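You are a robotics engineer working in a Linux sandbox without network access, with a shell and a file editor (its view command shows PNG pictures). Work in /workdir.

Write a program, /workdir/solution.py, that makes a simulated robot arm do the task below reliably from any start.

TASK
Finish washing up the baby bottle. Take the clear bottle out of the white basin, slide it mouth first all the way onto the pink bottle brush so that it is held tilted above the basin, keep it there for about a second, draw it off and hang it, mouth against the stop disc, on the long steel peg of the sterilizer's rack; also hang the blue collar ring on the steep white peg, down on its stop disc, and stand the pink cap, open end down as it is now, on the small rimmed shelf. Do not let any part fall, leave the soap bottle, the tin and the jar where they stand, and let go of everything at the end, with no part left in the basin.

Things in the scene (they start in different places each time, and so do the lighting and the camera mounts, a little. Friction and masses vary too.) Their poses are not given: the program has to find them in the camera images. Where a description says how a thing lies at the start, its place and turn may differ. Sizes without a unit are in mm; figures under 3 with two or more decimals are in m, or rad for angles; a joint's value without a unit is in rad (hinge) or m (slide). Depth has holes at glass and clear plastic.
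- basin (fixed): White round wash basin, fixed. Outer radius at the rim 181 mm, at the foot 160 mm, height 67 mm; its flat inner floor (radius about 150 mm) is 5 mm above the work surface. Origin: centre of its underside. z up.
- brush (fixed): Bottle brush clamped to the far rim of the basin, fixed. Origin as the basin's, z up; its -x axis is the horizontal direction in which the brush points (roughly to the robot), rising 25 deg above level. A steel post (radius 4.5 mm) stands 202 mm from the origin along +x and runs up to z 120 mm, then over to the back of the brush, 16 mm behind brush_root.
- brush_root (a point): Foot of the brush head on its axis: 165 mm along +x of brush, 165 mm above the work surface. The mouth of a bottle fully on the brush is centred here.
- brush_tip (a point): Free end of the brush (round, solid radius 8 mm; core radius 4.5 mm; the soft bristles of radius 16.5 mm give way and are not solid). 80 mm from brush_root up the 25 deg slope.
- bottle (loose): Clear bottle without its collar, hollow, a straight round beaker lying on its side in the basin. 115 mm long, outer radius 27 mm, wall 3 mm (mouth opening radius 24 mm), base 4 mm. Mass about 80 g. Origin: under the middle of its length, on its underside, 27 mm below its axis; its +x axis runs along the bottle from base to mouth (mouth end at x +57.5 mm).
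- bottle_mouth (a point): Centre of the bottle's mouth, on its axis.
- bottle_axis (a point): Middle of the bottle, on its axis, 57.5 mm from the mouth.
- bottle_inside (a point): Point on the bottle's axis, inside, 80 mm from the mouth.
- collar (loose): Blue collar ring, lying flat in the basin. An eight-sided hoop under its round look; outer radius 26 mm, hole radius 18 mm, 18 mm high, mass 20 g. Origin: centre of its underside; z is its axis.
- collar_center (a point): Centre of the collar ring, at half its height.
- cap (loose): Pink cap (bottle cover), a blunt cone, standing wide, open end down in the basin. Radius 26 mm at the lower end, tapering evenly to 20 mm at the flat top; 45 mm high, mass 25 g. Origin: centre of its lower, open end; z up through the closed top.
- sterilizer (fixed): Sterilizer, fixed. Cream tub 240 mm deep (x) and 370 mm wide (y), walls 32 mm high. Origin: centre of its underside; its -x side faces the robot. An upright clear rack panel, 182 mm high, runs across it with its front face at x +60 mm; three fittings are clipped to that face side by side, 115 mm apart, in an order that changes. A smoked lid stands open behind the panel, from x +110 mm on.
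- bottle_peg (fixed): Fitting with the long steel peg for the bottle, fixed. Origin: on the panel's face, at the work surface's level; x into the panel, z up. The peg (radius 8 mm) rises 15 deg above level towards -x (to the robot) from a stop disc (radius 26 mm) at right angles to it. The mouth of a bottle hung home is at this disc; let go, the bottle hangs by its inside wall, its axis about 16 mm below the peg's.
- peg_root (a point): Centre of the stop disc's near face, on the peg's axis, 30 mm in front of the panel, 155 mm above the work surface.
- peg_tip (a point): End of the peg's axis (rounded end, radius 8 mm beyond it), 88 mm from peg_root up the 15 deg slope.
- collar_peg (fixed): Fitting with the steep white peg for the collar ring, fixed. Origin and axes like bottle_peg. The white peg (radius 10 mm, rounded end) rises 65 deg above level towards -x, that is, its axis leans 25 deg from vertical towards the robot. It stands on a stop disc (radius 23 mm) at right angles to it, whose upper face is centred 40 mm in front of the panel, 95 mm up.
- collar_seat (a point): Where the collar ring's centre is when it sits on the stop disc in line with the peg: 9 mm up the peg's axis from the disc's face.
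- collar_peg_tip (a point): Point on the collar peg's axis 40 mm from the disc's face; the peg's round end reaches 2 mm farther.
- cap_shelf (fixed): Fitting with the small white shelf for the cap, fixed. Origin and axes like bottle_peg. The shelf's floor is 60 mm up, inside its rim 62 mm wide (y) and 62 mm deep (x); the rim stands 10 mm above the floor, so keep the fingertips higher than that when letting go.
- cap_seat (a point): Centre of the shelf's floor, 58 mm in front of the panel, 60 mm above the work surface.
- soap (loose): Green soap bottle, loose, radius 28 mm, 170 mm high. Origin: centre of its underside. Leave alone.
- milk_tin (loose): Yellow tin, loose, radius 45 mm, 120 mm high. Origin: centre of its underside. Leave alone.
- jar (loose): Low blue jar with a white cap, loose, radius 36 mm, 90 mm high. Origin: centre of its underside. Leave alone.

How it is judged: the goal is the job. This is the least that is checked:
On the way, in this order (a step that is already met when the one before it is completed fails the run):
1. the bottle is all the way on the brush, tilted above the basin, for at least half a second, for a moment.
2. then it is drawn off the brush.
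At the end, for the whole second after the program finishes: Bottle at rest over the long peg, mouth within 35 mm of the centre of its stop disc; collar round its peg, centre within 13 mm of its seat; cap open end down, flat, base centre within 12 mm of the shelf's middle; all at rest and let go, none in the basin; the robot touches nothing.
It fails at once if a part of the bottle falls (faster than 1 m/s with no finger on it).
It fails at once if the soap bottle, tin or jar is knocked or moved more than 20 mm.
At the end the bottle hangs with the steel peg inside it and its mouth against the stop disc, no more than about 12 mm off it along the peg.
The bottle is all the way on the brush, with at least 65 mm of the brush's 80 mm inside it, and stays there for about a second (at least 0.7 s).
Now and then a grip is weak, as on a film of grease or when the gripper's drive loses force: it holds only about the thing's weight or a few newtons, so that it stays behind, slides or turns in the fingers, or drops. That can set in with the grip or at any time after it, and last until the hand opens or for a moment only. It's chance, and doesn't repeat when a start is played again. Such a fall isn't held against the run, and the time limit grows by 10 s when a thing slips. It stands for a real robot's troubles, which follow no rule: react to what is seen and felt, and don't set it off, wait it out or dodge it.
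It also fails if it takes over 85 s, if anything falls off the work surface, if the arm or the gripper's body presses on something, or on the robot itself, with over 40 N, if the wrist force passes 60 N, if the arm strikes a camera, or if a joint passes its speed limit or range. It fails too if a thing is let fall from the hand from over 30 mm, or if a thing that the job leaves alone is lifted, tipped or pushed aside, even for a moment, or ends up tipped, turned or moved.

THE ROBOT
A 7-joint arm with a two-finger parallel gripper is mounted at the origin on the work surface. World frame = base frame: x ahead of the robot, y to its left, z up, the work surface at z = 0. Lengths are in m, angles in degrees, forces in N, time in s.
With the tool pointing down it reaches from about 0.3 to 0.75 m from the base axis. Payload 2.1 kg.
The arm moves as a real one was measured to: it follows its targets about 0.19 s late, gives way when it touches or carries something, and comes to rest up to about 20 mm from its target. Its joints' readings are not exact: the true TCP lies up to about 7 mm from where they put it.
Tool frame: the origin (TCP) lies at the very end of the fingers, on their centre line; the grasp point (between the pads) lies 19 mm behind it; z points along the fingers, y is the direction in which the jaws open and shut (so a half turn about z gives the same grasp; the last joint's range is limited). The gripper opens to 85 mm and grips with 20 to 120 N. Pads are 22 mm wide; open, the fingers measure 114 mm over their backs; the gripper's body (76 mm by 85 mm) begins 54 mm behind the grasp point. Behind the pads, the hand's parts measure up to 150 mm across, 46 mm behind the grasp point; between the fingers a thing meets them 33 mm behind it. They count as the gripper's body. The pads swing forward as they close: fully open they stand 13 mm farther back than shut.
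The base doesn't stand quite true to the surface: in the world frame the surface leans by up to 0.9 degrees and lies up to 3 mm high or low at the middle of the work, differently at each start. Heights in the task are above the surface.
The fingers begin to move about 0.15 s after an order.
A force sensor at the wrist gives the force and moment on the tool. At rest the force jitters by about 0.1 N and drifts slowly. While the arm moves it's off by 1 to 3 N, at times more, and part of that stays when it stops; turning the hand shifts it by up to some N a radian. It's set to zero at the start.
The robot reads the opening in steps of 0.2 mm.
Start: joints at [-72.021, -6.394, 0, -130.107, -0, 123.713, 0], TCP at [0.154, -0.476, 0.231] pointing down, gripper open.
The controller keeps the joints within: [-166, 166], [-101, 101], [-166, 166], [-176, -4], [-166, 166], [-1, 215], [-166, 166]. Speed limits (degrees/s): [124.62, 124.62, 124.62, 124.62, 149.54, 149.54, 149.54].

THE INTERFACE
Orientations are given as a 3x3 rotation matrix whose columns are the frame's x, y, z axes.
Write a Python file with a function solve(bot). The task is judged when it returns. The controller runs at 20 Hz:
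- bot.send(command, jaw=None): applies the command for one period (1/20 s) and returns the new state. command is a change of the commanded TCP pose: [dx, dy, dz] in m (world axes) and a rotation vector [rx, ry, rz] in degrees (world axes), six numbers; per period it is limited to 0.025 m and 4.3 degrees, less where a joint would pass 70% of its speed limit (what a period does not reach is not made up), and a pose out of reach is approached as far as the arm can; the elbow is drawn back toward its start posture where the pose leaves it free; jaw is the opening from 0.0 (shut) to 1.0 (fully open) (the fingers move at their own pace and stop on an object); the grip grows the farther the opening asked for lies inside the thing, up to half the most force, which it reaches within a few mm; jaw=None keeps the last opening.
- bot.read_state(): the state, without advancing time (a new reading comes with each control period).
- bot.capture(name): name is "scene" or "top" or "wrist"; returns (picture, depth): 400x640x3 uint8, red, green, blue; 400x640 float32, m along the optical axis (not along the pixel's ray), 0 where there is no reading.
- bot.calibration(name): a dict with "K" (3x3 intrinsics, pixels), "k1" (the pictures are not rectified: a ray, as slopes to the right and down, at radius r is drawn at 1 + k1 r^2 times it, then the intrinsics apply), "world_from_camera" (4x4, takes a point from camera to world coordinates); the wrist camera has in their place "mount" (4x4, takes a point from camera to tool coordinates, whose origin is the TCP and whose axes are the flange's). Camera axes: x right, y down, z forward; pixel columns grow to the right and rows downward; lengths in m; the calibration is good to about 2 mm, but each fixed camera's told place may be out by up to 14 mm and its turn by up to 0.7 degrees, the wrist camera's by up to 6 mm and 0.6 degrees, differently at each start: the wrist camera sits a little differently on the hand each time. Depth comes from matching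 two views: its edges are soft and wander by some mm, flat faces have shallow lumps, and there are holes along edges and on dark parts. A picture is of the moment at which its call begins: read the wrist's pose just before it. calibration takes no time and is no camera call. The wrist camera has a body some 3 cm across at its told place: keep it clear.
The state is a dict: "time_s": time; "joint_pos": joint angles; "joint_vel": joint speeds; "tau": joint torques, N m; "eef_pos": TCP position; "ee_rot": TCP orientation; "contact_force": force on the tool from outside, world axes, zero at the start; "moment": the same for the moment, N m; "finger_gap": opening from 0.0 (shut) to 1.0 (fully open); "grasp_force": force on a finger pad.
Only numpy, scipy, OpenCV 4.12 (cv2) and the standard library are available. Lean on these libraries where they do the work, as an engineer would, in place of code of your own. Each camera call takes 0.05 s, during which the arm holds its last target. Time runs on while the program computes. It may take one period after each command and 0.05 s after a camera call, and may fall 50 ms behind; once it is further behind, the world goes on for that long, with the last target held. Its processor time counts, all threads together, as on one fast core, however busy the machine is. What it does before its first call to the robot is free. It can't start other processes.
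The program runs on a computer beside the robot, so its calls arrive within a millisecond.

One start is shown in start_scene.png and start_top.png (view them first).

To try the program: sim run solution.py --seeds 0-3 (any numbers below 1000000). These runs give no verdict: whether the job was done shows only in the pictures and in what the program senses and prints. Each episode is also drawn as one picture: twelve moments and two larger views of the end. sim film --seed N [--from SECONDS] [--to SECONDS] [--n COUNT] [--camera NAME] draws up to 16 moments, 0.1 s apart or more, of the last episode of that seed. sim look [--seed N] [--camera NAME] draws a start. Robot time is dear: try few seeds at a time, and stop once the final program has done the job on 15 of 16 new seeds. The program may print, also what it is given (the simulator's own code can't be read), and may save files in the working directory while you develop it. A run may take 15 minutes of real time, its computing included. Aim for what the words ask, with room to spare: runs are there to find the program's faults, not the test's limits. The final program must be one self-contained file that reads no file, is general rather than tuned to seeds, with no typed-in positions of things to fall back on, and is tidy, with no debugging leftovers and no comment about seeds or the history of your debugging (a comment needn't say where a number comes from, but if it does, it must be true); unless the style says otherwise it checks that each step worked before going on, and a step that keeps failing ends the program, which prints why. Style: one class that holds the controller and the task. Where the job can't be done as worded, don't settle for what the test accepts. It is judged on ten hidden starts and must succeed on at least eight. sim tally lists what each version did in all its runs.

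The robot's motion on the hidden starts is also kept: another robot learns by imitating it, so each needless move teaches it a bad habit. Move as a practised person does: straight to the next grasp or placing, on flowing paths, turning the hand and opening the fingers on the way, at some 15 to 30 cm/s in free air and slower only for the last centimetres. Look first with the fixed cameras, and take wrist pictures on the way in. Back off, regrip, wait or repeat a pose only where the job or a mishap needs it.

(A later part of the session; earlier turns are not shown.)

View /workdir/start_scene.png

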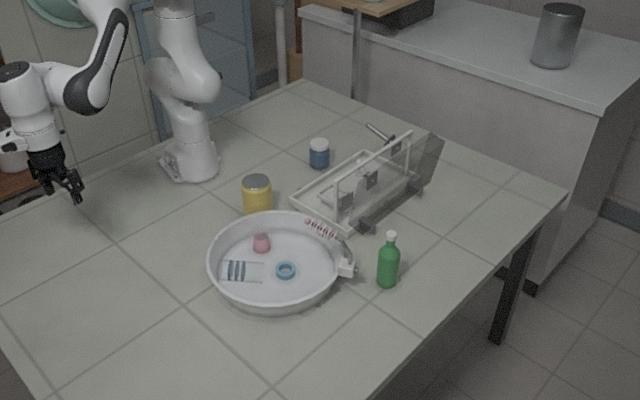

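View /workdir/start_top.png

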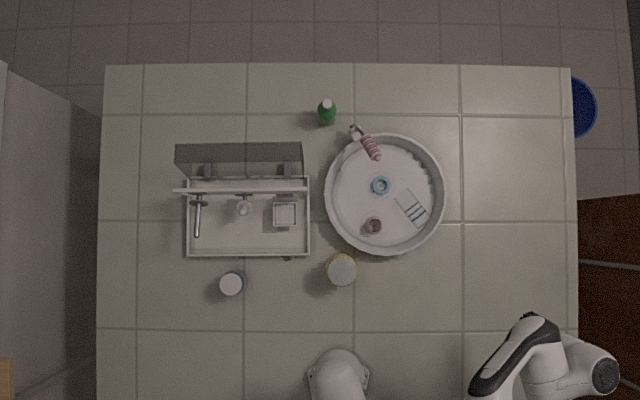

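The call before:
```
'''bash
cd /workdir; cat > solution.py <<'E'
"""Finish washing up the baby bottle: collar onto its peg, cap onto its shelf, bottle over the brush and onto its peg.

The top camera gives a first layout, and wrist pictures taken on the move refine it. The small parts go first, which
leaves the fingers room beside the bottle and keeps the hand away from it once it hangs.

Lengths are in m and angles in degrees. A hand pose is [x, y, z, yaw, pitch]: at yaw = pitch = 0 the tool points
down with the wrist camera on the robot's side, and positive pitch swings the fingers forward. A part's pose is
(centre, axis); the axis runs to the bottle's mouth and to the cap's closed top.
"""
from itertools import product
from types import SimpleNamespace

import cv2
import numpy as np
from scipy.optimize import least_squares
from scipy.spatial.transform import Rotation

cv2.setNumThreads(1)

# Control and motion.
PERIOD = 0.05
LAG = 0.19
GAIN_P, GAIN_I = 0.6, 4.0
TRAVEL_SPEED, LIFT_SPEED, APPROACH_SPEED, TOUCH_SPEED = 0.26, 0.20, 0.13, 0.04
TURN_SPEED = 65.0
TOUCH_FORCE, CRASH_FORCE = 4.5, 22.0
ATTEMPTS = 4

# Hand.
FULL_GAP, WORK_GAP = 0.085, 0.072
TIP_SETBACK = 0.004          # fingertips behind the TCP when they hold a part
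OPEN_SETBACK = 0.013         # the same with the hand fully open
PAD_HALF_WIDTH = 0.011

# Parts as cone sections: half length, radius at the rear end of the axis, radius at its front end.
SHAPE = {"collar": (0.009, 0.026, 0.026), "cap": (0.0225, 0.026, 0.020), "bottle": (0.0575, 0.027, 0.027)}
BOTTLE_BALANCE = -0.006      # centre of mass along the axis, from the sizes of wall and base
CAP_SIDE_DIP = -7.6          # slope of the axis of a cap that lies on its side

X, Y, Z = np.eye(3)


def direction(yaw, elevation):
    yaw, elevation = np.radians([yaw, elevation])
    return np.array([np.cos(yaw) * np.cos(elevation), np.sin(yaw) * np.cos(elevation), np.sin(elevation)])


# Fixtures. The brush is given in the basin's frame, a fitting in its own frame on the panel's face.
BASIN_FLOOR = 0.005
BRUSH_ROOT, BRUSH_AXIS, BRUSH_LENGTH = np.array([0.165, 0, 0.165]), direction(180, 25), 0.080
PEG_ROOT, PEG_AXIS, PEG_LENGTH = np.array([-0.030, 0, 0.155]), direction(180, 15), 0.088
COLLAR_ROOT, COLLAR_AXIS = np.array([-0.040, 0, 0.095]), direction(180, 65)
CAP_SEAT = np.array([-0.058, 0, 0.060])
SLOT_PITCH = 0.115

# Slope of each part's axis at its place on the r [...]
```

View /workdir/pics/m.png

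```text
Traceback (most recent call last):
  File "/workdir/off.py", line 24, in <module>
    d=pickle.load(open(f,'rb'));t0=time.process_time();w=S.BottleWasher(Bot(d,d['state']));t1=time.process_time();w.calibrate_mount();t2=time.process_time();w.survey();t3=time.process_time()
                                                                                                                                                             ~~~~~~~~^^
  File "/workdir/solution.py", line 698, in survey
    raise RuntimeError(f"the {name} is not seen in the basin")
RuntimeError: the collar is not seen in the basin
```

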